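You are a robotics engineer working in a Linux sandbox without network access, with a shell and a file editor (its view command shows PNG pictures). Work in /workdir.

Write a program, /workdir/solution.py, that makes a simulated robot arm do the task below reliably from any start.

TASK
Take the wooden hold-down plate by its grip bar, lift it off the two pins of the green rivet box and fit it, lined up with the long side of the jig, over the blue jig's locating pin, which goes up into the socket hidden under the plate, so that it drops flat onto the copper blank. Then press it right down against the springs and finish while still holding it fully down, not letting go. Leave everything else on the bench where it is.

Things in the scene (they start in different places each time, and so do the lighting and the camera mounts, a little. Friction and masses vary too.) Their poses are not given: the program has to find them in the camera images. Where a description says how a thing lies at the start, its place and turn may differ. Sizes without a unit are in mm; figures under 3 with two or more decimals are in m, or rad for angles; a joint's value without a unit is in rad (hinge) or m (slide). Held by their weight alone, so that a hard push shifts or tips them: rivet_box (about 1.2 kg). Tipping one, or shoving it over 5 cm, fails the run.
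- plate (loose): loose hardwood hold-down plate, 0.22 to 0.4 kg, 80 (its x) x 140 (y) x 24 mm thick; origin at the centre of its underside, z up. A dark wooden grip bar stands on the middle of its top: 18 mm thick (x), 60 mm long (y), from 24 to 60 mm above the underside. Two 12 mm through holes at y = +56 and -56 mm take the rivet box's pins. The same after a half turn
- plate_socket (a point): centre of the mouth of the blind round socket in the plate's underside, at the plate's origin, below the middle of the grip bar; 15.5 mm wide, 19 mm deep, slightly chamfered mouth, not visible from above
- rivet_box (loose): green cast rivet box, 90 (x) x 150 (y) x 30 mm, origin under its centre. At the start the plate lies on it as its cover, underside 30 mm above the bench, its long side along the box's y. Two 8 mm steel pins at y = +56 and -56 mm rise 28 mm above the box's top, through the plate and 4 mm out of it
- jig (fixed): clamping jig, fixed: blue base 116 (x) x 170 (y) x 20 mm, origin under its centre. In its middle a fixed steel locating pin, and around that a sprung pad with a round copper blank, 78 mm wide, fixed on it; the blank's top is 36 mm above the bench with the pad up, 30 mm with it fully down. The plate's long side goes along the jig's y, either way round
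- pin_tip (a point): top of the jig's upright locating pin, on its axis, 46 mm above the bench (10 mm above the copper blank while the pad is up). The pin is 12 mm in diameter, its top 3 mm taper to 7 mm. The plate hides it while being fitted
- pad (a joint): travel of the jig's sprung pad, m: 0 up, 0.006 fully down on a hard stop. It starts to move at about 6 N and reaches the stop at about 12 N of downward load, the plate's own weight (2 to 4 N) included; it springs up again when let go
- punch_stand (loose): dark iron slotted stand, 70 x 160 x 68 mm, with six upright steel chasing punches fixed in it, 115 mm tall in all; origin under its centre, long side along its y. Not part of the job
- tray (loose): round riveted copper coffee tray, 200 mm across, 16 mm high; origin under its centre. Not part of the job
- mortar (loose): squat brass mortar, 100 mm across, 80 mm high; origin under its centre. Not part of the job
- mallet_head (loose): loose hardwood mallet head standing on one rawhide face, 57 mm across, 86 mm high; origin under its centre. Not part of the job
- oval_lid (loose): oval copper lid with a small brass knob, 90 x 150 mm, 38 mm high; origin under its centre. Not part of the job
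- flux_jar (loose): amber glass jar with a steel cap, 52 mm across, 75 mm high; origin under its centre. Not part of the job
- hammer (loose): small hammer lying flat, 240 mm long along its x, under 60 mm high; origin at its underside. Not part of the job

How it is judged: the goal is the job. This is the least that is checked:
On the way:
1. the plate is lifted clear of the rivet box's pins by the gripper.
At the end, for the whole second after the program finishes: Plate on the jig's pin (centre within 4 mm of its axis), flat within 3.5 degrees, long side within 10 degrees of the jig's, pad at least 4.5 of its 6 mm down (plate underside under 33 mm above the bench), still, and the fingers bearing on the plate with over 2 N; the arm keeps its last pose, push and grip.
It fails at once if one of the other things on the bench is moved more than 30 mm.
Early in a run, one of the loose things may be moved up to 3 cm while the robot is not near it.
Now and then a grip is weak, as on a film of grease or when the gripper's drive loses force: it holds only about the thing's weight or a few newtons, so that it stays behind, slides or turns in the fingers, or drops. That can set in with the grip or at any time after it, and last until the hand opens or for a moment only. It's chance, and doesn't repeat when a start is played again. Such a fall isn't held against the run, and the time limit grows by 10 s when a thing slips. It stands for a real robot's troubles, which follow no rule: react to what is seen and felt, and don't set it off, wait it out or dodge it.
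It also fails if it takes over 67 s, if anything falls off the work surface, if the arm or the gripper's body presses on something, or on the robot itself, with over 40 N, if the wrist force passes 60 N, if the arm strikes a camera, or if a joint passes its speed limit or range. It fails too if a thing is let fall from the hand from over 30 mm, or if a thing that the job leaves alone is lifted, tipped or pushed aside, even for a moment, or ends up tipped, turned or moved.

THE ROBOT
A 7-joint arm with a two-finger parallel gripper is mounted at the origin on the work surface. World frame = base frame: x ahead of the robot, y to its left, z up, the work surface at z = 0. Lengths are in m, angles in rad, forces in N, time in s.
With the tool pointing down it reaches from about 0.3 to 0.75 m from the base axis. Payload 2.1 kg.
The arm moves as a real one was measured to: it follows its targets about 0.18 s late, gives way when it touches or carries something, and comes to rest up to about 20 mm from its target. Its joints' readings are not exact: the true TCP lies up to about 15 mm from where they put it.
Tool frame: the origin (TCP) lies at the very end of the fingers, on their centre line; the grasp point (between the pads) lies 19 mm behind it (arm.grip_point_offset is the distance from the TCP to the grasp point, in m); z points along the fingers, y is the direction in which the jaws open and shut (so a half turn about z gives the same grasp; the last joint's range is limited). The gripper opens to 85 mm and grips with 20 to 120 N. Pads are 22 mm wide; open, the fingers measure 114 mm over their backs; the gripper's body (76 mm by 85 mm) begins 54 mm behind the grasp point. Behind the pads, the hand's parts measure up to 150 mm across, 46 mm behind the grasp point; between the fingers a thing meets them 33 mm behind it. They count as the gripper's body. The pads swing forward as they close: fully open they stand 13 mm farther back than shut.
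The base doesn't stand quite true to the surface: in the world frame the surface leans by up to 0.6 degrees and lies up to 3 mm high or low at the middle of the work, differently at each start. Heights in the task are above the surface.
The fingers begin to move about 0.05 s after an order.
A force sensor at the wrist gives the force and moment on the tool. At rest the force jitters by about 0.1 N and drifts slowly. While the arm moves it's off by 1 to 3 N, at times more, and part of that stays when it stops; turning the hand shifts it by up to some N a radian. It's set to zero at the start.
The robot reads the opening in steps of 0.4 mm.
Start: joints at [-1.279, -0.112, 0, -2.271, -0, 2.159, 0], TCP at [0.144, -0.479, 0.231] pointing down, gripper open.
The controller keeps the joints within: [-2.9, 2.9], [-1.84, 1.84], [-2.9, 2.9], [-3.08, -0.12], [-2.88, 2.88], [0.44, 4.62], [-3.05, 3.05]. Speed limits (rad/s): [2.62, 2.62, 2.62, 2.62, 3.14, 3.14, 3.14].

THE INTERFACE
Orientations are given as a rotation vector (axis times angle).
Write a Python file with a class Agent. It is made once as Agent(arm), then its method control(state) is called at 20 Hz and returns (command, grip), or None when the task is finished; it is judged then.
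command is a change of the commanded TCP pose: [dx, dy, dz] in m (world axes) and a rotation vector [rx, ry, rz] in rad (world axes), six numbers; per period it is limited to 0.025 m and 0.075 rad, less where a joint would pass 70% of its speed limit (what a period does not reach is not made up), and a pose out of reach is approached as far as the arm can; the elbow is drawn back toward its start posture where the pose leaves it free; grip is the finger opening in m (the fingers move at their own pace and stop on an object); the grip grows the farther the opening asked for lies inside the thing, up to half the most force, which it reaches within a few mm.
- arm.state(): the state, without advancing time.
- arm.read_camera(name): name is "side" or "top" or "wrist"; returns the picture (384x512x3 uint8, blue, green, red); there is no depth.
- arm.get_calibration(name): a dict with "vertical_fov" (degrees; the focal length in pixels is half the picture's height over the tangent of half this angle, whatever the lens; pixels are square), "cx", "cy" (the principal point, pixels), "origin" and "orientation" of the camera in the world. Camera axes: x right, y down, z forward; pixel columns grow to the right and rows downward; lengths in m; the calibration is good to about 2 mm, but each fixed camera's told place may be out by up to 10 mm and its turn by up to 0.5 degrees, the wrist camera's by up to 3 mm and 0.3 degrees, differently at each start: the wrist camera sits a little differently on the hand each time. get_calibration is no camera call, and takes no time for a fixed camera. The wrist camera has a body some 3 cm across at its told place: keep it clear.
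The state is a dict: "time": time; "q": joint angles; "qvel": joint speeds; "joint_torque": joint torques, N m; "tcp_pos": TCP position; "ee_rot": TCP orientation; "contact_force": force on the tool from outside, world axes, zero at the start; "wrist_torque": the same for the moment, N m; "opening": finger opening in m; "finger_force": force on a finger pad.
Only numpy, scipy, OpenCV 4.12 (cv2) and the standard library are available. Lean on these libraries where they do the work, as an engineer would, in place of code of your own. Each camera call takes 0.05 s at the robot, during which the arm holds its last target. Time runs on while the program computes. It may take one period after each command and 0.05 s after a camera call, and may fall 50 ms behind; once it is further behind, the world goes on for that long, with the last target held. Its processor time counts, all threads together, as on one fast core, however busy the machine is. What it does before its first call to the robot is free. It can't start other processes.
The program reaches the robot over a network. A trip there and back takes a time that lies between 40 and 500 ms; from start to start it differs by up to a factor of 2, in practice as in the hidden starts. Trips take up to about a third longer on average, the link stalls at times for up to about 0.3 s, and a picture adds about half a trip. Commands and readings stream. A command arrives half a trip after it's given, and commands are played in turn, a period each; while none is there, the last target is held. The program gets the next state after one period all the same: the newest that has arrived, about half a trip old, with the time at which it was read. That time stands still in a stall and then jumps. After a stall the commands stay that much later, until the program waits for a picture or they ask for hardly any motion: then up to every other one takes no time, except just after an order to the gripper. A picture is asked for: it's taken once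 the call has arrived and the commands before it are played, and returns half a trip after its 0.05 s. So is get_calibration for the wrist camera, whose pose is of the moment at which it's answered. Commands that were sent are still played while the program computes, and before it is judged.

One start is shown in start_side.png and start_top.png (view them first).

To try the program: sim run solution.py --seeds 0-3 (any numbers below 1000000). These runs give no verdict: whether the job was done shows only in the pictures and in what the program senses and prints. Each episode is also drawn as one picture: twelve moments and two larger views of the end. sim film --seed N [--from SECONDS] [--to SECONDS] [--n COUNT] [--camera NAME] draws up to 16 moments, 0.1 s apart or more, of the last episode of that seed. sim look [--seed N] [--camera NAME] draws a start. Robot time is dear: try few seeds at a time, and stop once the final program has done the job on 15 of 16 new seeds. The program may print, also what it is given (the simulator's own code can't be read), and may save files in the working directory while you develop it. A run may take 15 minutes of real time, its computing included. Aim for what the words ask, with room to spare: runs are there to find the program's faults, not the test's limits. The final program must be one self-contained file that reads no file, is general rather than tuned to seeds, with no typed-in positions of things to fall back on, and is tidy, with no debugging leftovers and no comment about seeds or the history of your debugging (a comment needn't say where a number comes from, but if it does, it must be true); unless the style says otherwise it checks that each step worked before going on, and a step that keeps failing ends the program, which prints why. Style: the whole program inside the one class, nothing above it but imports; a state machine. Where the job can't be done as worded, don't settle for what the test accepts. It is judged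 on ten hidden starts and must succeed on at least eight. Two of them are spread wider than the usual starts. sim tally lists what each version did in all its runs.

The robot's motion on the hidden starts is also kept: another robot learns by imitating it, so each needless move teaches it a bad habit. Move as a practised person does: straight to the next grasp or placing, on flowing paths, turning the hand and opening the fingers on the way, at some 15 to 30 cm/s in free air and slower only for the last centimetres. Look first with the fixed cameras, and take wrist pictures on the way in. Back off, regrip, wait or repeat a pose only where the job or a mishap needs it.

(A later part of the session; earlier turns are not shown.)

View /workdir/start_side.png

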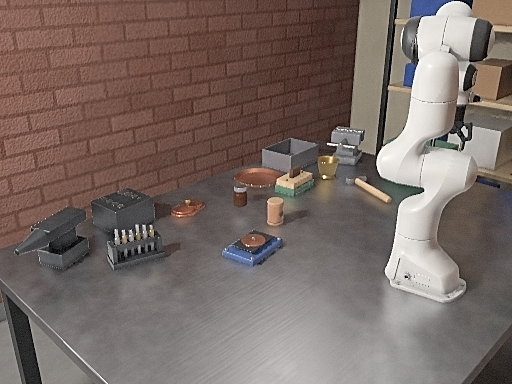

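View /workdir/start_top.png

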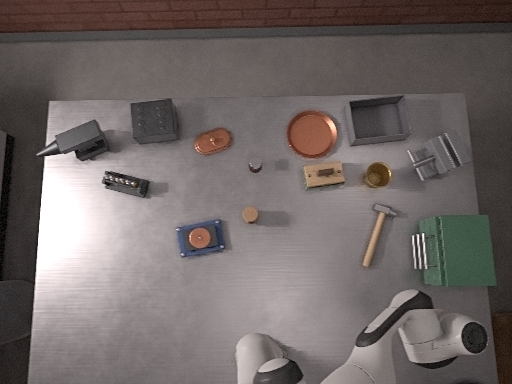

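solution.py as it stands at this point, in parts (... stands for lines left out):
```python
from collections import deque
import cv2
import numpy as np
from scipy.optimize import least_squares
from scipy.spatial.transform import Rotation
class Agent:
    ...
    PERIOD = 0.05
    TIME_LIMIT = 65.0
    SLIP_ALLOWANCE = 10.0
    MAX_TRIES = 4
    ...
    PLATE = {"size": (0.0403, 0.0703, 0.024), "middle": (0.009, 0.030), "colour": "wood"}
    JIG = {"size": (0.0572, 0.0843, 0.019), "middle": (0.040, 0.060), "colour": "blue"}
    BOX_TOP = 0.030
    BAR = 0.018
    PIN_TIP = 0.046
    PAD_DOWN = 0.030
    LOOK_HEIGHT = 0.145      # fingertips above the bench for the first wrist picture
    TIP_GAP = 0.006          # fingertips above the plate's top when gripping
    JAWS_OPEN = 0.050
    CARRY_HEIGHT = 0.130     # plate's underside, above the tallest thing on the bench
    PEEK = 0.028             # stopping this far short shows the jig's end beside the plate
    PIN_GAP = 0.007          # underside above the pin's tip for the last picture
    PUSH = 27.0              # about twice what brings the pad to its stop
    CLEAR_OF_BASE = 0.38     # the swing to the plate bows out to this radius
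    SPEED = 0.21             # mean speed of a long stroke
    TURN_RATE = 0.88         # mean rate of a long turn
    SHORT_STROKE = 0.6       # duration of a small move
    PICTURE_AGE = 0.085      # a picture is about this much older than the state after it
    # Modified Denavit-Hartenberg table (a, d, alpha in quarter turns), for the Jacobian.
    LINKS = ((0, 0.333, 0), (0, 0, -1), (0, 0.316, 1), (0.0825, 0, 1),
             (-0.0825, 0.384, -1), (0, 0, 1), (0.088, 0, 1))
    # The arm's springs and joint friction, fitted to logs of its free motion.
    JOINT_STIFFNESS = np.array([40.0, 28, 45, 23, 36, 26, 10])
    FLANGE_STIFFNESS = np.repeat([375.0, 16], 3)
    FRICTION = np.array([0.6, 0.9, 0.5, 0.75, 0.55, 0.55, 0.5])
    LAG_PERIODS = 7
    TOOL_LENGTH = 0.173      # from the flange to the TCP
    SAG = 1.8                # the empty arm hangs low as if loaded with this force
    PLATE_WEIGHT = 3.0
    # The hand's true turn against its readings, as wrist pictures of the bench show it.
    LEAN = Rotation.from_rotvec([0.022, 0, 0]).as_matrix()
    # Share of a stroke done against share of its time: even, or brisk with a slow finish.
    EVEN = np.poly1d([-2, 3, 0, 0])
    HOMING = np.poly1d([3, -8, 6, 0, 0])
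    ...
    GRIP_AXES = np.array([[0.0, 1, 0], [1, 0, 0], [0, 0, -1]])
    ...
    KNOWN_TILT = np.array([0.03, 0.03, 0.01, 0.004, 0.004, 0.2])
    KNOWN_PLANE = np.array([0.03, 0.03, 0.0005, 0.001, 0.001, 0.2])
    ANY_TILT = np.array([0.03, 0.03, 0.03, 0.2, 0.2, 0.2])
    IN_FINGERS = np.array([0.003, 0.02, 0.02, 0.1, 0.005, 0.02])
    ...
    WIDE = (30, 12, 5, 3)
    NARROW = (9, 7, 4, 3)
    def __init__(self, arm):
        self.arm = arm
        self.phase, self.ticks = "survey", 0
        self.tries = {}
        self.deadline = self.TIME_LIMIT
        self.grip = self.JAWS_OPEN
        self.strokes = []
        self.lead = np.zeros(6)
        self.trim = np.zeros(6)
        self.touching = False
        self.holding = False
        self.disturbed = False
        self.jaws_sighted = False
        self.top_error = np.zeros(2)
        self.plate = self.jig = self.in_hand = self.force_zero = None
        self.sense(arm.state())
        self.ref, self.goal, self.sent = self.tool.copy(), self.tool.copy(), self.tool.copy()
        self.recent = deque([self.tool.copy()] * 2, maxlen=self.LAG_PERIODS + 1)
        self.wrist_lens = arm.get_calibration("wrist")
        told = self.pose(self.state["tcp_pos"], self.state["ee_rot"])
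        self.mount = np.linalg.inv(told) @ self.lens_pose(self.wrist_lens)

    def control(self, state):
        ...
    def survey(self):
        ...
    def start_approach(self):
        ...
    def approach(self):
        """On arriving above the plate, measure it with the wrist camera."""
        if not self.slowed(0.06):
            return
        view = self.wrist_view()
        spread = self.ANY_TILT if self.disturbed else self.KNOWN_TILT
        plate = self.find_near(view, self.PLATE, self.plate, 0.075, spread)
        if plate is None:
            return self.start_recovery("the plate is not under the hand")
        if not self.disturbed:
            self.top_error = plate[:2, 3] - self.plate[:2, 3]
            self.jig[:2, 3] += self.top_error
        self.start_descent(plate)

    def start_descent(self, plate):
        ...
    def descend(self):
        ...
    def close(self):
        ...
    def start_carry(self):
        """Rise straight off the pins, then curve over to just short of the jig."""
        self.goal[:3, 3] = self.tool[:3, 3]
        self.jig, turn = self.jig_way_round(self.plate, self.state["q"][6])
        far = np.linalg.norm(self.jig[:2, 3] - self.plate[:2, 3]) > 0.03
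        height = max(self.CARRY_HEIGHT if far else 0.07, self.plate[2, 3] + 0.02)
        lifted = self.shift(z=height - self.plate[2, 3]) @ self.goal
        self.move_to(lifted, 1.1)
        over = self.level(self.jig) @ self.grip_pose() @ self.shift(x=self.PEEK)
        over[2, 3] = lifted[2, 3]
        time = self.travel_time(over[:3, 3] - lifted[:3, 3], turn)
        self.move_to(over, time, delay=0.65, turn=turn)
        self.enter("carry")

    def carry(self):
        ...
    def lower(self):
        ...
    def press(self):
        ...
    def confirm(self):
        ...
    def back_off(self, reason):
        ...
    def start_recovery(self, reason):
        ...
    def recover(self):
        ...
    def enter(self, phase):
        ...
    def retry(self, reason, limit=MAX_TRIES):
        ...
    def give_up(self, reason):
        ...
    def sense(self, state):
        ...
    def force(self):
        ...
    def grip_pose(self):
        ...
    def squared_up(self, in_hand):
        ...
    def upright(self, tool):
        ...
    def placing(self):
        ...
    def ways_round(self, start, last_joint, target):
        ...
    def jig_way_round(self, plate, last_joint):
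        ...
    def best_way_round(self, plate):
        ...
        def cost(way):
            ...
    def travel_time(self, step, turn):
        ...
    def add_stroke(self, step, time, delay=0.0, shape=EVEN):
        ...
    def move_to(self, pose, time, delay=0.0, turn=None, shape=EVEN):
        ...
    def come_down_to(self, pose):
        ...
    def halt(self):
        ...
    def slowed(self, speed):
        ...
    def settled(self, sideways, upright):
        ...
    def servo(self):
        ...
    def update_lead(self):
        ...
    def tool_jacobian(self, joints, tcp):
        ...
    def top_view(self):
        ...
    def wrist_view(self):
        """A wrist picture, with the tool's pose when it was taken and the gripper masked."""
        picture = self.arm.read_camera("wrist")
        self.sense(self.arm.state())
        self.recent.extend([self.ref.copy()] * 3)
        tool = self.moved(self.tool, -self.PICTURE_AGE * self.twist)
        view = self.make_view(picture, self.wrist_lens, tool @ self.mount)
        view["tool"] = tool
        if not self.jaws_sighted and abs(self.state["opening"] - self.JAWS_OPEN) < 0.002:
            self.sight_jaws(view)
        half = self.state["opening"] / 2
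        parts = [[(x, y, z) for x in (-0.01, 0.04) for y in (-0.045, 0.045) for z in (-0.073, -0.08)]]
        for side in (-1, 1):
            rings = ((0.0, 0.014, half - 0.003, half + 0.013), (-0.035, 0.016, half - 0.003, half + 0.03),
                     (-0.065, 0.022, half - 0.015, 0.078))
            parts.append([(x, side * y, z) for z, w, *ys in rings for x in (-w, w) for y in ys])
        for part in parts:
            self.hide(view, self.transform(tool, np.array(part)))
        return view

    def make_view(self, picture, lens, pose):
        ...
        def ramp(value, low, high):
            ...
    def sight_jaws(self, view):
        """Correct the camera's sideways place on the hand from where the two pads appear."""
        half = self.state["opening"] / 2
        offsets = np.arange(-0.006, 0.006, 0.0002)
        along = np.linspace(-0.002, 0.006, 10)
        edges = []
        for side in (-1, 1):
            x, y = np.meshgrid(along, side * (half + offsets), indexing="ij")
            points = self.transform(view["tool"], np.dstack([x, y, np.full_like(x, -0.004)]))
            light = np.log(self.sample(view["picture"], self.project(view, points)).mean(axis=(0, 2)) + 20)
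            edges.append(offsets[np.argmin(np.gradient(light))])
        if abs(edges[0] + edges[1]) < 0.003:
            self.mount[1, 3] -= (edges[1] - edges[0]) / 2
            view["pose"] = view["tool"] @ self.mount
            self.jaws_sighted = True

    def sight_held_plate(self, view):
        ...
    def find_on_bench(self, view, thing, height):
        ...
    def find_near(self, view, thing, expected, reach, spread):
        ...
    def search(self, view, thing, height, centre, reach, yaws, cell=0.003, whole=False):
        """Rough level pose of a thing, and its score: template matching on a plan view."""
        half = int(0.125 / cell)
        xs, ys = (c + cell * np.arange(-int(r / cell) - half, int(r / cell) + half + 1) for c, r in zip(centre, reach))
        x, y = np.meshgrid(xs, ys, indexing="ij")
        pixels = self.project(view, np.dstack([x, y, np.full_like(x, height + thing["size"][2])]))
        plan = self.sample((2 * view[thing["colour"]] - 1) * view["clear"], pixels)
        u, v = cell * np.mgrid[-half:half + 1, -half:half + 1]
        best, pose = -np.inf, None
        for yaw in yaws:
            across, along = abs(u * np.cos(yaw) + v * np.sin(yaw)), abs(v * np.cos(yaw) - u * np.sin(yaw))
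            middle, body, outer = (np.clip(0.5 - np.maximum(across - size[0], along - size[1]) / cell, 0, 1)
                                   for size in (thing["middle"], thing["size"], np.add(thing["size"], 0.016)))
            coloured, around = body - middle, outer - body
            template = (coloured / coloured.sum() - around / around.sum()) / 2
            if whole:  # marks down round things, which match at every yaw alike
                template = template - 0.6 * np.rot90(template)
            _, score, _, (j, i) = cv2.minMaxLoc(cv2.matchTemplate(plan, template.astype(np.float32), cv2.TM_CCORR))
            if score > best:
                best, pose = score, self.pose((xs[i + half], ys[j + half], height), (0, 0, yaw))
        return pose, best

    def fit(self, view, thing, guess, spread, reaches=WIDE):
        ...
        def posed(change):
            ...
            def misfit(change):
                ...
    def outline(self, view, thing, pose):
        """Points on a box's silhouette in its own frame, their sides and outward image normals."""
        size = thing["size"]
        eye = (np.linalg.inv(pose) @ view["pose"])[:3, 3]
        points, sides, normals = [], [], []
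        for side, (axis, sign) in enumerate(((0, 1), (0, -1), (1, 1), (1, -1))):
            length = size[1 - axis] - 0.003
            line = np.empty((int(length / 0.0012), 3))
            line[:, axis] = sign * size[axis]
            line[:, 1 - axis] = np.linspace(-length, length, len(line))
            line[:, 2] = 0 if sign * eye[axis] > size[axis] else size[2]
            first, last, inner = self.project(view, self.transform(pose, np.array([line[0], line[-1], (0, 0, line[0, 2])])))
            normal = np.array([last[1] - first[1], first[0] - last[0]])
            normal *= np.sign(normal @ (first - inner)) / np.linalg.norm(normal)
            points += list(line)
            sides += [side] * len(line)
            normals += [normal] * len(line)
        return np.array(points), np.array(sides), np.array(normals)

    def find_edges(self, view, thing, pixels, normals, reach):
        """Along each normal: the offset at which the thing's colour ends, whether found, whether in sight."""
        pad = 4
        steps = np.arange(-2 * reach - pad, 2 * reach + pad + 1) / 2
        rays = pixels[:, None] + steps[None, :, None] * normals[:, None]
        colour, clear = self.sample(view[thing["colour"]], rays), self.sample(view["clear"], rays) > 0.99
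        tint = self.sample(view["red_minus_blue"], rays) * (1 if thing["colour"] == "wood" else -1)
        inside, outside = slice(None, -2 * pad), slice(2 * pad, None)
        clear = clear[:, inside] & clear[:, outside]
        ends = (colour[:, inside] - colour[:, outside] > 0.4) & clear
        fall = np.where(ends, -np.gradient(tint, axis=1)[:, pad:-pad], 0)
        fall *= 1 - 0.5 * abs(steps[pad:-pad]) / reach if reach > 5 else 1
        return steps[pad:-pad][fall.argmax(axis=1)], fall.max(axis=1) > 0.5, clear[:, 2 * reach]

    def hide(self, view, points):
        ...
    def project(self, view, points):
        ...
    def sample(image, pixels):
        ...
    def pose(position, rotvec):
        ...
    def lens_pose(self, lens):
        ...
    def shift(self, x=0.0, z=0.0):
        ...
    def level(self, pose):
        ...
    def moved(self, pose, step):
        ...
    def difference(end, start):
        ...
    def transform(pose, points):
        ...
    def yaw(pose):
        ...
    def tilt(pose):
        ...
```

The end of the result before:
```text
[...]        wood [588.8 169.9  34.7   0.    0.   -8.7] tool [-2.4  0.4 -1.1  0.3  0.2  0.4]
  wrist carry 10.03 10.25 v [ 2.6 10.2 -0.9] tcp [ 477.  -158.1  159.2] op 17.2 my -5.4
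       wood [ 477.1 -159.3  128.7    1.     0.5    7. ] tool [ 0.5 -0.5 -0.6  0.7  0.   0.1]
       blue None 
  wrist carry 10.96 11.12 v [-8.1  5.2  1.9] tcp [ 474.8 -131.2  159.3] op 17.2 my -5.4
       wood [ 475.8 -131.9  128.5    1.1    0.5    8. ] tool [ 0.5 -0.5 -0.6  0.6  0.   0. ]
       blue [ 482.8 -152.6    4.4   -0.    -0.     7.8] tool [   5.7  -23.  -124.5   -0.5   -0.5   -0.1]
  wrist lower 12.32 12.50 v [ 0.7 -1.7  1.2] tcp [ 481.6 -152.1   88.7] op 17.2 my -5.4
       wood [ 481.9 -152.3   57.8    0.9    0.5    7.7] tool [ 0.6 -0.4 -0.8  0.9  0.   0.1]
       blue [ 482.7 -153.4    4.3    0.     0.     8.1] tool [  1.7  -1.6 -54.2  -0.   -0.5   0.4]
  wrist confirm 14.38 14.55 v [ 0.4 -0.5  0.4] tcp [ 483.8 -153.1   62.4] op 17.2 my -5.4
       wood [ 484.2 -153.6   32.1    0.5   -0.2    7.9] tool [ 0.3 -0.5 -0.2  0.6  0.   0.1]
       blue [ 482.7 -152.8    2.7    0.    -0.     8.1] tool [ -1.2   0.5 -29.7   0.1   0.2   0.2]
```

```bash
cd /workdir; python3 - <<'E'
s=open('solution.py').read()
def rep(a,b,n=1):
    global s
    assert s.count(a)==n,(a,s.count(a))
    s=s.replace(a,b)
rep("    LAG_PERIODS = 7\n","    LAG_PERIODS = 7          # from giving a command to seeing the arm there\n")
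rep("""        self.ref, self.goal, self.sent =""","""        # The pose to be at now, the pose the strokes end at, and the target the arm was given.
        self.ref, self.goal, self.sent =""")
rep("""        self.jig, turn = self.jig_way_round(self.plate, self.state["q"][6])
        far""","""        self.jig, turn = self.jig_way_round(self.plate, self.state["q"][6])
        far""")
rep("""        if not self.disturbed:
""","""        if not self.disturbed:  # the top camera is out by much the same for the jig
""")
rep("""        half = self.state["opening"] / 2
        parts = [[""","""        self.hide_gripper(view)
        return view

    def hide_gripper(self, view):
        \"\"\"Mask the palm and the fingers; a finger is three rings of (z, half width, inner y, outer y).\"\"\"
        half = self.state["opening"] / 2
        parts = [[""")
rep("""            self.hide(view, self.transform(tool, np.array(part)))
        return view
""","""            self.hide(view, self.transform(view["tool"], np.array(part)))
""")
rep("""            first, last, inner = self.project(view, self.transform(pose, np.array([line[0], line[-1], (0, 0, line[0, 2])])))
""","""            marks = np.array([line[0], line[-1], (0, 0, line[0, 2])])
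            first, last, inner = self.project(view, self.transform(pose, marks))
""")
rep("""        xs, ys = (c + cell * np.arange(-int(r / cell) - half, int(r / cell) + half + 1) for c, r in zip(centre, reach))
""","""        xs, ys = (c + cell * np.arange(-int(r / cell) - half, int(r / cell) + half + 1)
                  for c, r in zip(centre, reach))
""")
rep("""        fall *= 1 - 0.5 * abs(steps[pad:-pad]) / reach if reach > 5 else 1
""","""        if reach > 5:  # in a wide search, favour the nearer edge
            fall *= 1 - 0.5 * abs(steps[pad:-pad]) / reach
""")
open('solution.py','w').write(s)
E
awk 'length>120{print FILENAME": "FNR}' solution.py; sed -n '352,$p' solution.py; sim run solution.py --seeds 1000-1007
```

```text
        return self.state["contact_force"] - self.force_zero

    # ------------------------------------------------------------------ planning

    def grip_pose(self):
        """The tool's pose in the frame of a well gripped plate."""
        pose = self.shift(z=self.PLATE["size"][2] + self.TIP_GAP)
        pose[:3, :3] = self.GRIP_AXES
        return pose

    def squared_up(self, in_hand):
        """A plate's pose in the hand as the flat pads leave it: centred, free only to swing."""
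        swing = np.arctan2(in_hand[0, 2], -in_hand[2, 2])
        pose = self.pose(in_hand[:3, 3] * (1, 0, 1), (0, -swing, 0))
        pose[:3, :3] = pose[:3, :3] @ self.GRIP_AXES
        return pose

    def upright(self, tool):
        """A tool pose turned to point straight down."""
        pose = self.level(tool @ np.linalg.inv(self.grip_pose())) @ self.grip_pose()
        pose[:3, 3] = tool[:3, 3]
        return pose

    def placing(self):
        """The tool pose that holds the plate level, its socket just above the pin."""
        plate = self.shift(z=self.PIN_TIP + self.PIN_GAP) @ self.jig
        tool = plate @ np.linalg.inv(self.in_hand)
        if -tool[2, 2] > np.cos(0.03):
            tool = self.upright(tool)
            tool[:3, 3] = plate[:3, 3] - tool[:3, :3] @ self.in_hand[:3, 3]
        return tool

    def ways_round(self, start, last_joint, target):
        """Half turns of a target, each with the turn from start and the last joint's angle there."""
        swing = np.arctan2(target[1, 3], target[0, 3]) - np.arctan2(start[1, 3], start[0, 3])
        least = (self.yaw(target) - self.yaw(start) + np.pi / 2) % np.pi - np.pi / 2
        for turn in (least, least - np.pi, least + np.pi):
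            spin = self.yaw(start) + turn - self.yaw(target)
            if abs(last_joint + swing - turn) < 2.65:
                yield target @ self.pose(np.zeros(3), (0, 0, spin)), turn, last_joint + swing - turn

    def jig_way_round(self, plate, last_joint):
        """The jig's pose that needs the least turn of the plate, and that turn."""
        return min(self.ways_round(plate, last_joint, self.jig), key=lambda way: abs(way[1]))[:2]

    def best_way_round(self, plate):
        """The plate's pose and the hand's turn to it: little wrist motion, camera towards the jig."""
        def cost(way):
            pose, _, last_joint = way
            trailing = pose[:2, 1] @ (self.jig[:2, 3] - pose[:2, 3]) > 0
            return (abs(last_joint - self.state["q"][6]) + 1.5 * trailing
                    + 2 * abs(self.jig_way_round(pose, last_joint)[1]))

        start = self.goal @ np.linalg.inv(self.grip_pose())
        return min(self.ways_round(start, self.state["q"][6], plate), key=cost)[:2]

    def travel_time(self, step, turn):
        return max(self.SHORT_STROKE, 0.35 + np.linalg.norm(step) / self.SPEED, abs(turn) / self.TURN_RATE)

    # ------------------------------------------------------------------ motion

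    def add_stroke(self, step, time, delay=0.0, shape=EVEN):
        """Strokes lead the reference pose smoothly to the goal; those that overlap add up."""
        self.strokes.append({"step": step, "time": time, "clock": -delay, "shape": shape})

    def move_to(self, pose, time, delay=0.0, turn=None, shape=EVEN):
        """Add a stroke to a pose; a turn about the vertical, if given, may pass half a circle."""
        step = self.difference(pose, self.goal)
        if turn is not None:
            spin = np.array([0, 0, 0, 0, 0, turn])
            self.add_stroke(spin, time, delay, shape)
            step[3:] = self.difference(pose, self.moved(self.goal, spin))[3:]
        self.add_stroke(step, time, delay, shape)
        self.goal = pose.copy()

    def come_down_to(self, pose):
        """Come down along the fingers to a pose, lining up with it in the first part of the way."""
        above = pose @ self.shift(z=pose[2, 3] - self.goal[2, 3])
        step = self.difference(above, self.goal)
        time = self.travel_time(step[:3], 1.5 * np.linalg.norm(step[3:]))
        self.move_to(above, time, shape=self.HOMING)
        self.move_to(pose, 1.2, delay=time - self.SHORT_STROKE, shape=self.HOMING)

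    def halt(self):
        self.strokes.clear()
        self.goal = self.ref.copy()
        self.touching = False

    def slowed(self, speed):
        return not self.strokes and self.speed < speed and np.linalg.norm(self.twist[3:]) < 3 * speed

    def settled(self, sideways, upright):
        """Whether the hand is at its goal, or has had a second to get there."""
        if self.strokes:
            self.ticks = 0
        error = self.goal[:3, 3] - self.tool[:3, 3]
        there = np.linalg.norm(error[:2]) < sideways and abs(error[2]) < upright
        return self.slowed(0.025) and (there or self.ticks > 20)

    def servo(self):
        """Advance the reference; returns the command that makes the arm follow it."""
        self.ref = self.goal.copy()
        for stroke in reversed(self.strokes):
            stroke["clock"] += self.PERIOD
            done = stroke["shape"](np.clip(stroke["clock"] / stroke["time"], 0, 1))
            self.ref = self.moved(self.ref, (done - 1) * stroke["step"])
        self.strokes = [s for s in self.strokes if s["clock"] < s["time"] - 1e-9]
        self.recent.append(self.ref.copy())
        if not self.touching:
            self.update_lead()
        command = self.difference(self.moved(self.ref, self.lead + self.trim), self.sent)
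        command /= max(1, np.linalg.norm(command[:3]) / 0.024, np.linalg.norm(command[3:]) / 0.074)
        self.sent = self.moved(self.sent, command)
        return np.r_[command[:3], self.LEAN.T @ command[3:]]

    def update_lead(self):
        """Lead the target by most of what friction and the load hold the arm back."""
        flange = self.jacobian.copy()
        flange[:3] -= np.cross(flange[3:].T, self.TOOL_LENGTH * self.tool[:3, 2]).T
        stiffness = np.diag(self.JOINT_STIFFNESS) + flange.T * self.FLANGE_STIFFNESS @ flange
        velocity = self.difference(self.recent[-1], self.recent[-2]) / self.PERIOD
        error = self.difference(self.recent[0], self.tool)
        way = np.clip(np.linalg.pinv(self.jacobian) @ (velocity / 0.025 + error / 0.007), -1, 1)
        load = self.SAG + self.holding * self.PLATE_WEIGHT
        torque = 0.7 * self.FRICTION * way + load * self.jacobian[2]
        error = np.clip(error, -0.01, 0.01)
        self.lead += 0.6 * (self.jacobian @ np.linalg.solve(stiffness, torque) + 0.2 * error - self.lead)
        if self.phase in ("descend", "lower") and self.slowed(0.012):
            self.trim = np.clip(self.trim + 0.05 * error, -0.015, 0.015)
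        elif np.linalg.norm(velocity[:3]) > 0.05:
            self.trim *= 0.95

    def tool_jacobian(self, joints, tcp):
        frame, axes, origins = np.eye(4), [], []
        for (a, d, twist), angle in zip(self.LINKS, joints):
            frame = frame @ self.pose((a, 0, 0), (twist * np.pi / 2, 0, 0)) @ self.pose((0, 0, d), (0, 0, angle))
            axes.append(frame[:3, 2])
            origins.append(frame[:3, 3])
        return np.hstack([np.cross(axes, tcp - np.array(origins)), axes]).T

    # ------------------------------------------------------------------ vision

    def top_view(self):
        lens = self.arm.get_calibration("top")
        pose = self.lens_pose(lens)
        pose[:2, 3] += self.top_error
        return self.make_view(self.arm.read_camera("top"), lens, pose)

    def wrist_view(self):
        """A wrist picture, with the tool's pose when it was taken and the gripper masked."""
        picture = self.arm.read_camera("wrist")
        self.sense(self.arm.state())
        self.recent.extend([self.ref.copy()] * 3)
        tool = self.moved(self.tool, -self.PICTURE_AGE * self.twist)
        view = self.make_view(picture, self.wrist_lens, tool @ self.mount)
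        view["tool"] = tool
        if not self.jaws_sighted and abs(self.state["opening"] - self.JAWS_OPEN) < 0.002:
            self.sight_jaws(view)
        self.hide_gripper(view)
        return view

    def hide_gripper(self, view):
        """Mask the palm and the fingers; a finger is three rings of (z, half width, inner y, outer y)."""
        half = self.state["opening"] / 2
        parts = [[(x, y, z) for x in (-0.01, 0.04) for y in (-0.045, 0.045) for z in (-0.073, -0.08)]]
        for side in (-1, 1):
            rings = ((0.0, 0.014, half - 0.003, half + 0.013), (-0.035, 0.016, half - 0.003, half + 0.03),
                     (-0.065, 0.022, half - 0.015, 0.078))
            parts.append([(x, side * y, z) for z, w, *ys in rings for x in (-w, w) for y in ys])
        for part in parts:
            self.hide(view, self.transform(view["tool"], np.array(part)))

    def make_view(self, picture, lens, pose):
        """Colour maps of a picture, white balanced on its commonest tint, the grey bench."""
        smooth = cv2.GaussianBlur(picture.astype(np.float32), (0, 0), 0.7)
        blue, green, red = cv2.split(cv2.log(smooth + 6))
        warm, yellow = red - green, green - blue
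        for tint in (warm, yellow):
            sample = tint[60:330:4, 60:450:4]
            for window in (np.inf, 0.12, 0.06):
                tint -= np.percentile(sample[abs(sample) < window], 50, method="nearest")

        def ramp(value, low, high):
            return np.clip((value - low) / (high - low), 0, 1)

        jig = ramp(-warm - yellow, 0.1, 0.22) * ramp(-yellow, 0.04, 0.11)
        bolts_filled = cv2.morphologyEx(jig, cv2.MORPH_CLOSE, np.ones((25, 25)), borderValue=0)
        return {"pose": pose, "picture": smooth, "centre": np.array([lens["cx"], lens["cy"]]),
                "focal": picture.shape[0] / 2 / np.tan(np.radians(lens["vertical_fov"]) / 2),
                "clear": np.ones(picture.shape[:2], np.float32),
                "red_minus_blue": cv2.exp(green + warm) - cv2.exp(green - yellow),
                "wood": (ramp(yellow, 0.05, 0.12) * ramp(yellow, 0.55, 0.4) * ramp(warm, 0.02, 0.07)
                         * ramp(warm - yellow, 0.1, 0.04)),
                "blue": np.maximum(jig, bolts_filled)}

    def sight_jaws(self, view):
        """Correct the camera's sideways place on the hand from where the two pads appear."""
        half = self.state["opening"] / 2
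        offsets = np.arange(-0.006, 0.006, 0.0002)
        along = np.linspace(-0.002, 0.006, 10)
        edges = []
        for side in (-1, 1):
            x, y = np.meshgrid(along, side * (half + offsets), indexing="ij")
            points = self.transform(view["tool"], np.dstack([x, y, np.full_like(x, -0.004)]))
            light = np.log(self.sample(view["picture"], self.project(view, points)).mean(axis=(0, 2)) + 20)
            edges.append(offsets[np.argmin(np.gradient(light))])
        if abs(edges[0] + edges[1]) < 0.003:
            self.mount[1, 3] -= (edges[1] - edges[0]) / 2
            view["pose"] = view["tool"] @ self.mount
            self.jaws_sighted = True

    def sight_held_plate(self, view):
        """Measure how the plate sits in the fingers and mask it; returns whether it was seen."""
        pads = self.shift(z=-self.arm.grip_point_offset)
        for swing in (0, 0.25, -0.25, 0.5, -0.5):
            guess = view["tool"] @ pads @ self.pose((0, 0, 0), (0, swing, 0)) @ np.linalg.inv(pads) @ self.in_hand
            plate = self.fit(view, self.PLATE, guess, self.IN_FINGERS)
            if plate is not None and abs((np.linalg.inv(view["tool"]) @ plate)[1, 3]) < 0.0055:
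                break
        else:
            self.retry("the plate does not show in the fingers")
            return False
        self.in_hand = np.linalg.inv(view["tool"]) @ plate
        w, l, h = self.PLATE["size"]
        corners = [(x, y, z) for x in (-w, w) for y in (-l, l) for z in (0, h)]
        self.hide(view, self.transform(plate, np.array(corners)))
        return True

    def find_on_bench(self, view, thing, height):
        """A thing's pose anywhere within reach: the best match whose outline fits, else a strong match."""
        view = dict(view, **{thing["colour"]: view[thing["colour"]].copy()})
        yaws = np.arange(0, np.pi, np.pi / 24)
        strong = None
        for _ in range(3):
            guess, score = self.search(view, thing, height, (0.5, 0.0), (0.3, 0.6), yaws, cell=0.005, whole=True)
            if score < 0.2:
                break
            pose = self.fit(view, thing, guess, self.KNOWN_PLANE, (4, 2, 2))
            if pose is not None:
                return pose
            if strong is None and score > 0.45:
                strong = guess
            cv2.circle(view[thing["colour"]], self.project(view, guess[:3, 3]).astype(int).tolist(), 20, 0, -1)
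        return strong

    def find_near(self, view, thing, expected, reach, spread):
        """A thing's pose near where it is expected, or None."""
        yaws = self.yaw(expected) + np.linspace(-0.21, 0.21, 7)
        guess, _ = self.search(view, thing, expected[2, 3], expected[:2, 3], (reach, reach), yaws)
        guess[:3, :3] = guess[:3, :3] @ self.level(expected)[:3, :3].T @ expected[:3, :3]
        return self.fit(view, thing, guess, spread, self.WIDE if spread is self.ANY_TILT else self.NARROW)

    def search(self, view, thing, height, centre, reach, yaws, cell=0.003, whole=False):
        """Rough level pose of a thing, and its score: template matching on a plan view."""
        half = int(0.125 / cell)
        xs, ys = (c + cell * np.arange(-int(r / cell) - half, int(r / cell) + half + 1)
                  for c, r in zip(centre, reach))
        x, y = np.meshgrid(xs, ys, indexing="ij")
        pixels = self.project(view, np.dstack([x, y, np.full_like(x, height + thing["size"][2])]))
        plan = self.sample((2 * view[thing["colour"]] - 1) * view["clear"], pixels)
        u, v = cell * np.mgrid[-half:half + 1, -half:half + 1]
        best, pose = -np.inf, None
        for yaw in yaws:
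            across, along = abs(u * np.cos(yaw) + v * np.sin(yaw)), abs(v * np.cos(yaw) - u * np.sin(yaw))
            middle, body, outer = (np.clip(0.5 - np.maximum(across - size[0], along - size[1]) / cell, 0, 1)
                                   for size in (thing["middle"], thing["size"], np.add(thing["size"], 0.016)))
            coloured, around = body - middle, outer - body
            template = (coloured / coloured.sum() - around / around.sum()) / 2
            if whole:  # marks down round things, which match at every yaw alike
                template = template - 0.6 * np.rot90(template)
            _, score, _, (j, i) = cv2.minMaxLoc(cv2.matchTemplate(plan, template.astype(np.float32), cv2.TM_CCORR))
            if score > best:
                best, pose = score, self.pose((xs[i + half], ys[j + half], height), (0, 0, yaw))
        return pose, best

    def fit(self, view, thing, guess, spread, reaches=WIDE):
        """Fit a thing's outline to the colour edges within some pixels of it; None if it does not fit."""
        def posed(change):
            return guess @ self.pose(change[:3] * spread[:3], change[3:] * spread[3:])

        change = np.zeros(6)
        for reach in reaches:
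            points, sides, normals = self.outline(view, thing, posed(change))
            pixels = self.project(view, self.transform(posed(change), points))
            offsets, found, visible = self.find_edges(view, thing, pixels, normals, reach)
            if found.sum() < 12:
                return None
            points, normals, edges = points[found], normals[found], (pixels + offsets[:, None] * normals)[found]

            def misfit(change):
                gaps = self.project(view, self.transform(posed(change), points)) - edges
                return np.r_[(gaps * normals).sum(axis=1), change]

            result = least_squares(misfit, change, loss="soft_l1", f_scale=max(0.5, reach / 8), max_nfev=8)
            change = result.x
        good = np.bincount(sides[found][abs(result.fun[:-6]) < 1.2], minlength=4)
        width_seen = good[:2].min() >= 2 or spread is self.KNOWN_PLANE
        if good.sum() < 0.6 * visible.sum() or good[2:].max() < 8 or not width_seen:
            return None
        return posed(change)

    def outline(self, view, thing, pose):
        """Points on a box's silhouette in its own frame, their sides and outward image normals."""
        size = thing["size"]
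        eye = (np.linalg.inv(pose) @ view["pose"])[:3, 3]
        points, sides, normals = [], [], []
        for side, (axis, sign) in enumerate(((0, 1), (0, -1), (1, 1), (1, -1))):
            length = size[1 - axis] - 0.003
            line = np.empty((int(length / 0.0012), 3))
            line[:, axis] = sign * size[axis]
            line[:, 1 - axis] = np.linspace(-length, length, len(line))
            line[:, 2] = 0 if sign * eye[axis] > size[axis] else size[2]
            marks = np.array([line[0], line[-1], (0, 0, line[0, 2])])
            first, last, inner = self.project(view, self.transform(pose, marks))
            normal = np.array([last[1] - first[1], first[0] - last[0]])
            normal *= np.sign(normal @ (first - inner)) / np.linalg.norm(normal)
            points += list(line)
            sides += [side] * len(line)
            normals += [normal] * len(line)
        return np.array(points), np.array(sides), np.array(normals)

    def find_edges(self, view, thing, pixels, normals, reach):
        """Along each normal: the offset at which the thing's colour ends, whether found, whether in sight."""
        pad = 4
        steps = np.arange(-2 * reach - pad, 2 * reach + pad + 1) / 2
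        rays = pixels[:, None] + steps[None, :, None] * normals[:, None]
        colour, clear = self.sample(view[thing["colour"]], rays), self.sample(view["clear"], rays) > 0.99
        tint = self.sample(view["red_minus_blue"], rays) * (1 if thing["colour"] == "wood" else -1)
        inside, outside = slice(None, -2 * pad), slice(2 * pad, None)
        clear = clear[:, inside] & clear[:, outside]
        ends = (colour[:, inside] - colour[:, outside] > 0.4) & clear
        fall = np.where(ends, -np.gradient(tint, axis=1)[:, pad:-pad], 0)
        if reach > 5:  # in a wide search, favour the nearer edge
            fall *= 1 - 0.5 * abs(steps[pad:-pad]) / reach
        return steps[pad:-pad][fall.argmax(axis=1)], fall.max(axis=1) > 0.5, clear[:, 2 * reach]

    def hide(self, view, points):
        """Mark the picture as blocked by the convex body with these corners."""
        hull = cv2.convexHull(np.round(self.project(view, points)).astype(np.int32))
        cv2.fillConvexPoly(view["clear"], hull, 0)
        cv2.polylines(view["clear"], [hull], True, 0, 3)

    def project(self, view, points):
        local = (points - view["pose"][:3, 3]) @ view["pose"][:3, :3]
        return view["centre"] + view["focal"] * local[..., :2] / np.maximum(local[..., 2:], 0.01)

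    @staticmethod
    def sample(image, pixels):
        return cv2.remap(image, pixels.astype(np.float32), None, cv2.INTER_LINEAR)

    # ------------------------------------------------------------------ poses

    @staticmethod
    def pose(position, rotvec):
        pose = np.eye(4)
        pose[:3, :3] = cv2.Rodrigues(np.array(rotvec, float))[0]
        pose[:3, 3] = position
        return pose

    def lens_pose(self, lens):
        return self.pose(lens["origin"], lens["orientation"])

    def shift(self, x=0.0, z=0.0):
        return self.pose((x, 0, z), (0, 0, 0))

    def level(self, pose):
        return self.pose(pose[:3, 3], (0, 0, self.yaw(pose)))

    def moved(self, pose, step):
        """A pose shifted, and turned about its own origin, by a step in world axes."""
        result = self.pose(pose[:3, 3] + step[:3], step[3:])
        result[:3, :3] = result[:3, :3] @ pose[:3, :3]
        return result

    @staticmethod
    def difference(end, start):
        """The step in world axes that takes one pose to another."""
        turn = Rotation.from_matrix(end[:3, :3] @ start[:3, :3].T).as_rotvec()
        return np.r_[end[:3, 3] - start[:3, 3], turn]

    @staticmethod
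    def transform(pose, points):
        return points @ pose[:3, :3].T + pose[:3, 3]

    @staticmethod
    def yaw(pose):
        return np.arctan2(-pose[0, 1], pose[1, 1])

    @staticmethod
    def tilt(pose):
        return np.arccos(np.clip(pose[2, 2], -1, 1))
seed 1000: ran (14.45 s)
  peaks (forces smoothed over 0.04 s; joint_speed as a share of its limit): {'wrist_N': 26.42, 'joint_speed': 0.31}
  printed:
    Plate seated on the pin and held down with 26 N.
seed 1001: ran (15.19 s, 0.05 s of it while the program computed)
  peaks (forces smoothed over 0.04 s; joint_speed as a share of its limit): {'wrist_N': 24.54, 'joint_speed': 0.21}
  printed:
    Plate seated on the pin and held down with 27 N.
seed 1002: ran (13.35 s)
  peaks (forces smoothed over 0.04 s; joint_speed as a share of its limit): {'wrist_N': 26.81, 'joint_speed': 0.26}
  printed:
    Plate seated on the pin and held down with 27 N.
seed 1003: ran (15.07 s)
  peaks (forces smoothed over 0.04 s; joint_speed as a share of its limit): {'wrist_N': 25.04, 'joint_speed': 0.22}
  printed:
    Plate seated on the pin and held down with 26 N.
seed 1004: ran (14.68 s)
  peaks (forces smoothed over 0.04 s; joint_speed as a share of its limit): {'wrist_N': 27.42, 'joint_speed': 0.22}
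  printed:
    Plate seated on the pin and held down with 29 N.
seed 1005: ran (14.61 s)
  peaks (forces smoothed over 0.04 s; joint_speed as a share of its limit): {'wrist_N': 26.14, 'joint_speed': 0.26}
  printed:
    Plate seated on the pin and held down with 27 N.
seed 1006: ran (13.05 s)
  peaks (forces smoothed over 0.04 s; joint_speed as a share of its limit): {'wrist_N': 26.79, 'joint_speed': 0.31}
  printed:
    Plate seated on the pin and held down with 27 N.
seed 1007: ran (15.7 s)
  peaks (forces smoothed over 0.04 s; joint_speed as a share of its limit): {'wrist_N': 28.58, 'joint_speed': 0.31}
  printed:
    4.8 s: the fingers are not lined up with the bar; trying again.
    11.8 s: the socket is not over the pin; trying again.
    Plate seated on the pin and held down with 28 N.
seed 1000 drawn, picture: /workdir/pics/film_34_1000.png
seed 1001 drawn, picture: /workdir/pics/film_34_1001.png
seed 1002 drawn, picture: /workdir/pics/film_34_1002.png
seed 1003 drawn, picture: /workdir/pics/film_34_1003.png
seed 1004 drawn, picture: /workdir/pics/film_34_1004.png
seed 1005 drawn, picture: /workdir/pics/film_34_1005.png
seed 1006 drawn, picture: /workdir/pics/film_34_1006.png
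seed 1007 drawn, picture: /workdir/pics/film_34_1007.png
8 run
```

```bash
cd /workdir; sim run solution.py --seeds 1008-1015; python3 -c "
import cv2,glob,numpy as np
F=sorted(glob.glob('pics/film_*_10[01]?.png'),key=lambda f:f[-8:]);print(len(F))
I=[cv2.resize(cv2.imread(f)[675:],(640,240),interpolation=cv2.INTER_AREA) for f in F];I+=[I[0]*0]*2
cv2.imwrite('m.png',np.vstack([np.hstack(I[k*3:k*3+3]) for k in range(6)]))"; sim tally
```

View /workdir/m.png

```text
seed 1008: ran (14.24 s)
  peaks (forces smoothed over 0.04 s; joint_speed as a share of its limit): {'wrist_N': 26.05, 'joint_speed': 0.22}
  printed:
    Plate seated on the pin and held down with 27 N.
seed 1009: ran (13.42 s)
  peaks (forces smoothed over 0.04 s; joint_speed as a share of its limit): {'wrist_N': 25.43, 'joint_speed': 0.22}
  printed:
    Plate seated on the pin and held down with 27 N.
seed 1010: ran (13.8 s)
  peaks (forces smoothed over 0.04 s; joint_speed as a share of its limit): {'wrist_N': 27.81, 'joint_speed': 0.25}
  printed:
    Plate seated on the pin and held down with 29 N.
seed 1011: ran (12.42 s)
  peaks (forces smoothed over 0.04 s; joint_speed as a share of its limit): {'wrist_N': 29.34, 'joint_speed': 0.33}
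  printed:
    Plate seated on the pin and held down with 29 N.
seed 1012: ran (13.54 s)
  peaks (forces smoothed over 0.04 s; joint_speed as a share of its limit): {'wrist_N': 25.95, 'joint_speed': 0.23}
  printed:
    Plate seated on the pin and held down with 27 N.
seed 1013: ran (15.57 s)
  peaks (forces smoothed over 0.04 s; joint_speed as a share of its limit): {'wrist_N': 24.89, 'joint_speed': 0.21}
  printed:
    11.5 s: the socket is not over the pin; trying again.
    Plate seated on the pin and held down with 27 N.
seed 1014: ran (13.22 s)
  peaks (forces smoothed over 0.04 s; joint_speed as a share of its limit): {'wrist_N': 25.67, 'joint_speed': 0.26}
  printed:
    Plate seated on the pin and held down with 28 N.
seed 1015: ran (13.05 s)
  peaks (forces smoothed over 0.04 s; joint_speed as a share of its limit): {'wrist_N': 26.73, 'joint_speed': 0.33}
  printed:
    Plate seated on the pin and held down with 27 N.
seed 1008 drawn, picture: /workdir/pics/film_42_1008.png
seed 1009 drawn, picture: /workdir/pics/film_42_1009.png
seed 1010 drawn, picture: /workdir/pics/film_42_1010.png
seed 1011 drawn, picture: /workdir/pics/film_42_1011.png
seed 1012 drawn, picture: /workdir/pics/film_42_1012.png
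seed 1013 drawn, picture: /workdir/pics/film_42_1013.png
seed 1014 drawn, picture: /workdir/pics/film_42_1014.png
seed 1015 drawn, picture: /workdir/pics/film_42_1015.png
8 run
16
versions 1-5: 15 runs
version 6, inj.py: 1 runs, on seeds 11; peak wrist force 32 N, highest fall 0 mm, largest shift of a thing to be left alone 0 mm
version 7, inj.py: 1 runs, on seeds 12; peak wrist force 5 N, highest fall 28 mm, largest shift of a thing to be left alone 3 mm
version 8, inj.py: 1 runs, on seeds 13; peak wrist force 26 N, highest fall 0 mm, largest shift of a thing to be left alone 0 mm
version 9, inj.py: 1 runs, on seeds 14; peak wrist force 28 N, highest fall 0 mm, largest shift of a thing to be left alone 0 mm
version 10, inj.py: 1 runs, on seeds 13; peak wrist force 26 N, highest fall 35 mm, largest shift of a thing to be left alone 0 mm
version 11, inj.py: 1 runs, on seeds 15; peak wrist force 26 N, highest fall 0 mm, largest shift of a thing to be left alone 0 mm
version 12, inj.py: 1 runs, on seeds 11; peak wrist force 29 N, highest fall 101 mm, largest shift of a thing to be left alone 0 mm
version 13, inj.py: 1 runs, on seeds 16; peak wrist force 27 N, highest fall 43 mm, largest shift of a thing to be left alone 0 mm
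version 14, inj.py: 1 runs, on seeds 11; peak wrist force 29 N, highest fall 36 mm, largest shift of a thing to be left alone 1 mm
version 15, inj.py: 1 runs, on seeds 17; peak wrist force 27 N, highest fall 0 mm, largest shift of a thing to be left alone 0 mm
version 16, inj.py: 1 runs, on seeds 17; peak wrist force 27 N, highest fall 0 mm, largest shift of a thing to be left alone 0 mm
version 17, solution.py as it stands: 16 runs, on seeds 1000-1015; peak wrist force 29 N, highest fall 0 mm, largest shift of a thing to be left alone 0 mm
```

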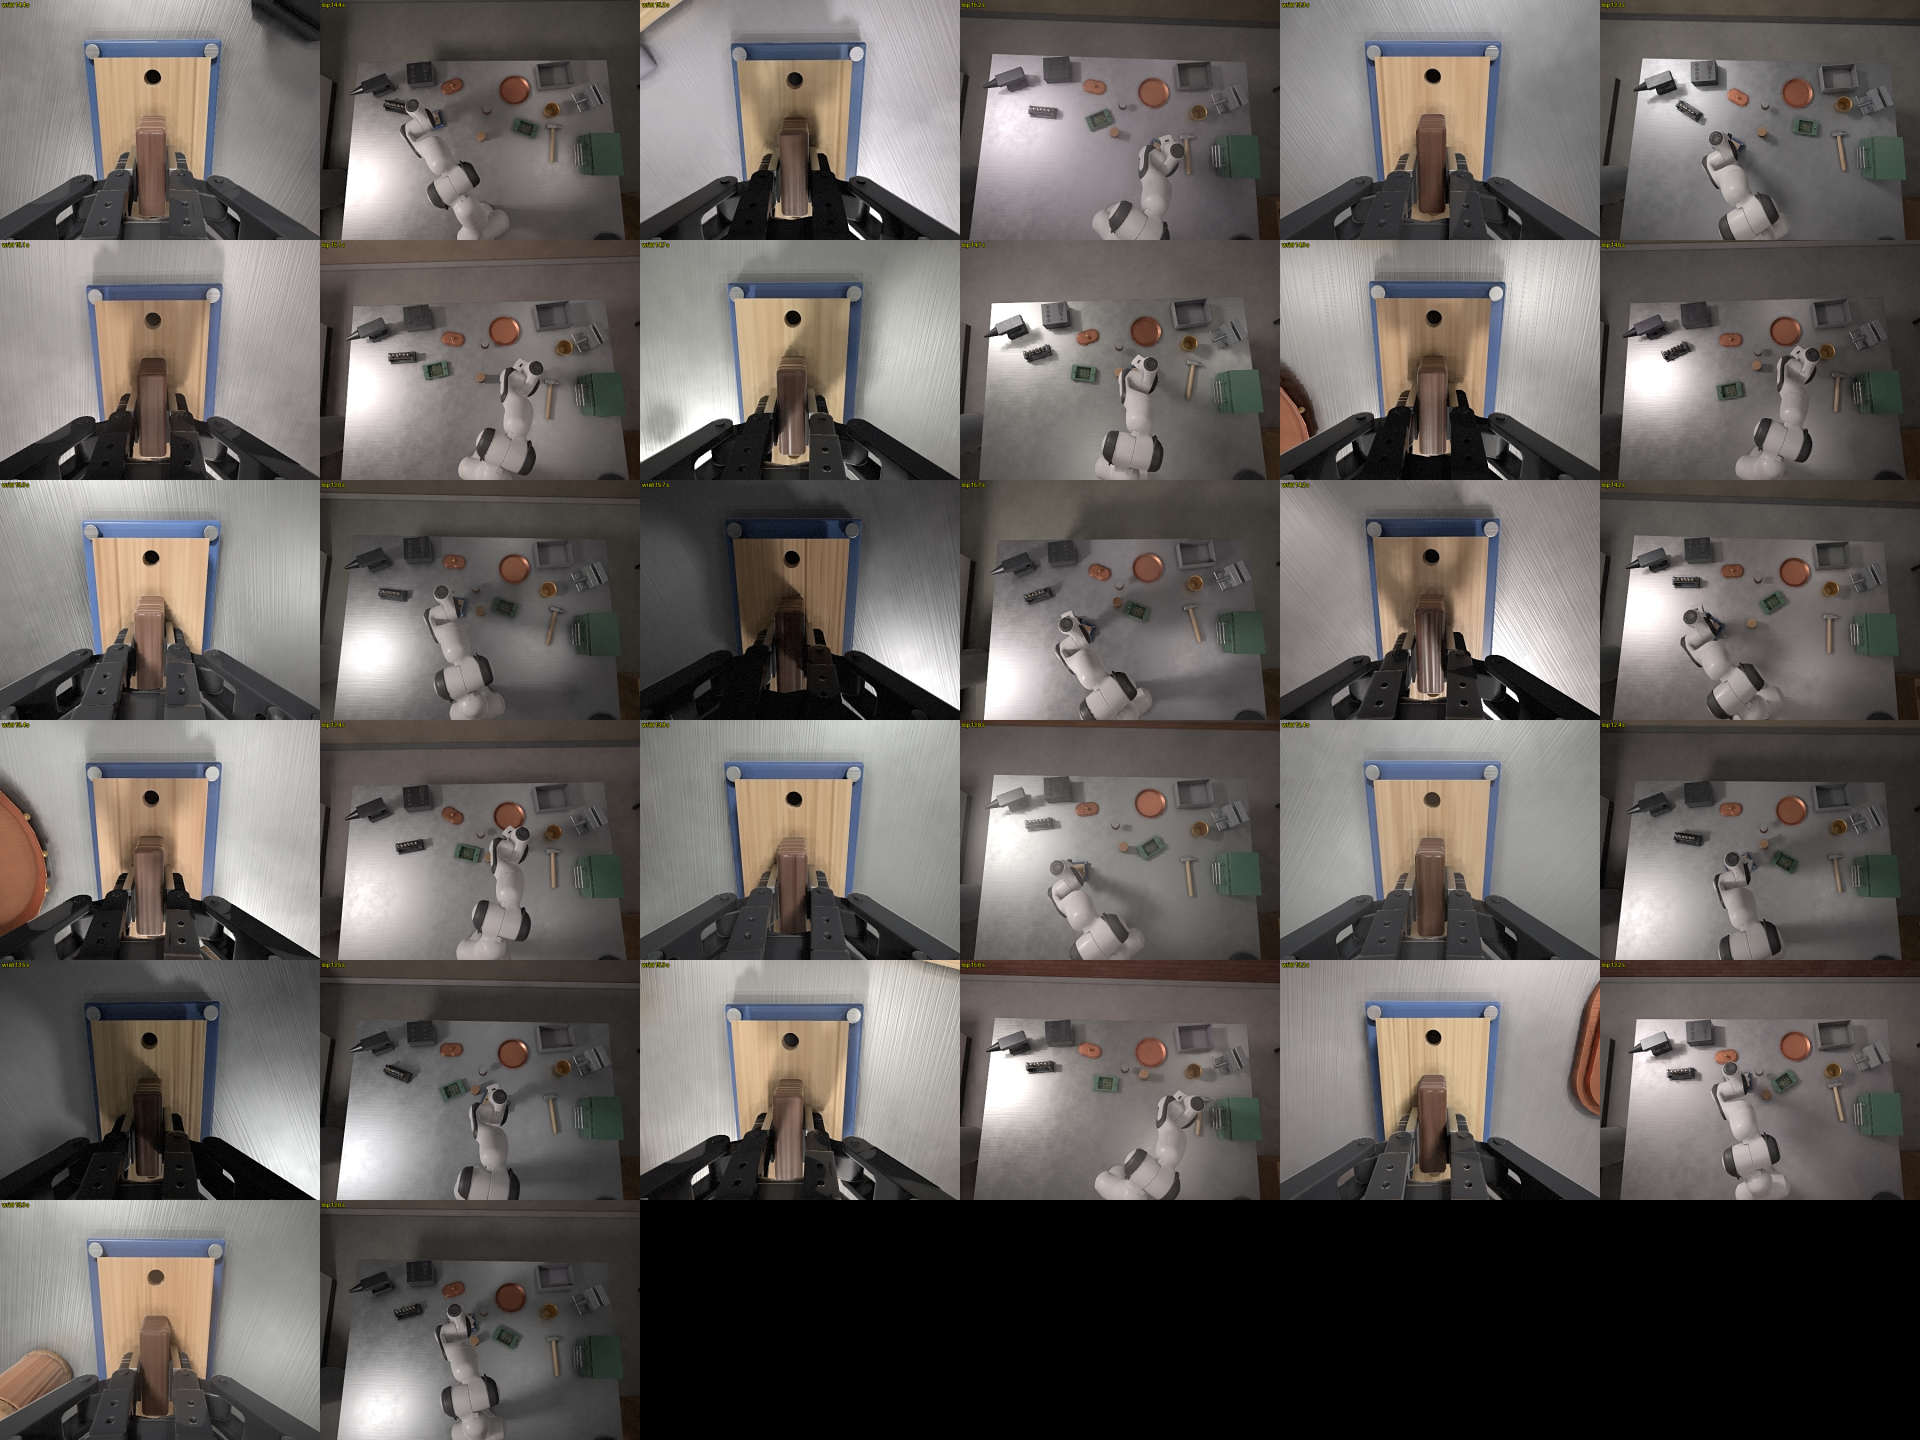

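```bash
cd /workdir; mkdir -p scratch; for f in *.py *.sh m.png d tops; do [ "$f" = solution.py ] || mv $f scratch/; done; rm -rf __pycache__; ls; grep -nE "seed|open\(|pickle" solution.py; sim tally | tail -1
```

```text
pics
scratch
solution.py
start_side.png
start_top.png
version 17, solution.py as it stands: 16 runs, on seeds 1000-1015; peak wrist force 29 N, highest fall 0 mm, largest shift of a thing to be left alone 0 mm
```

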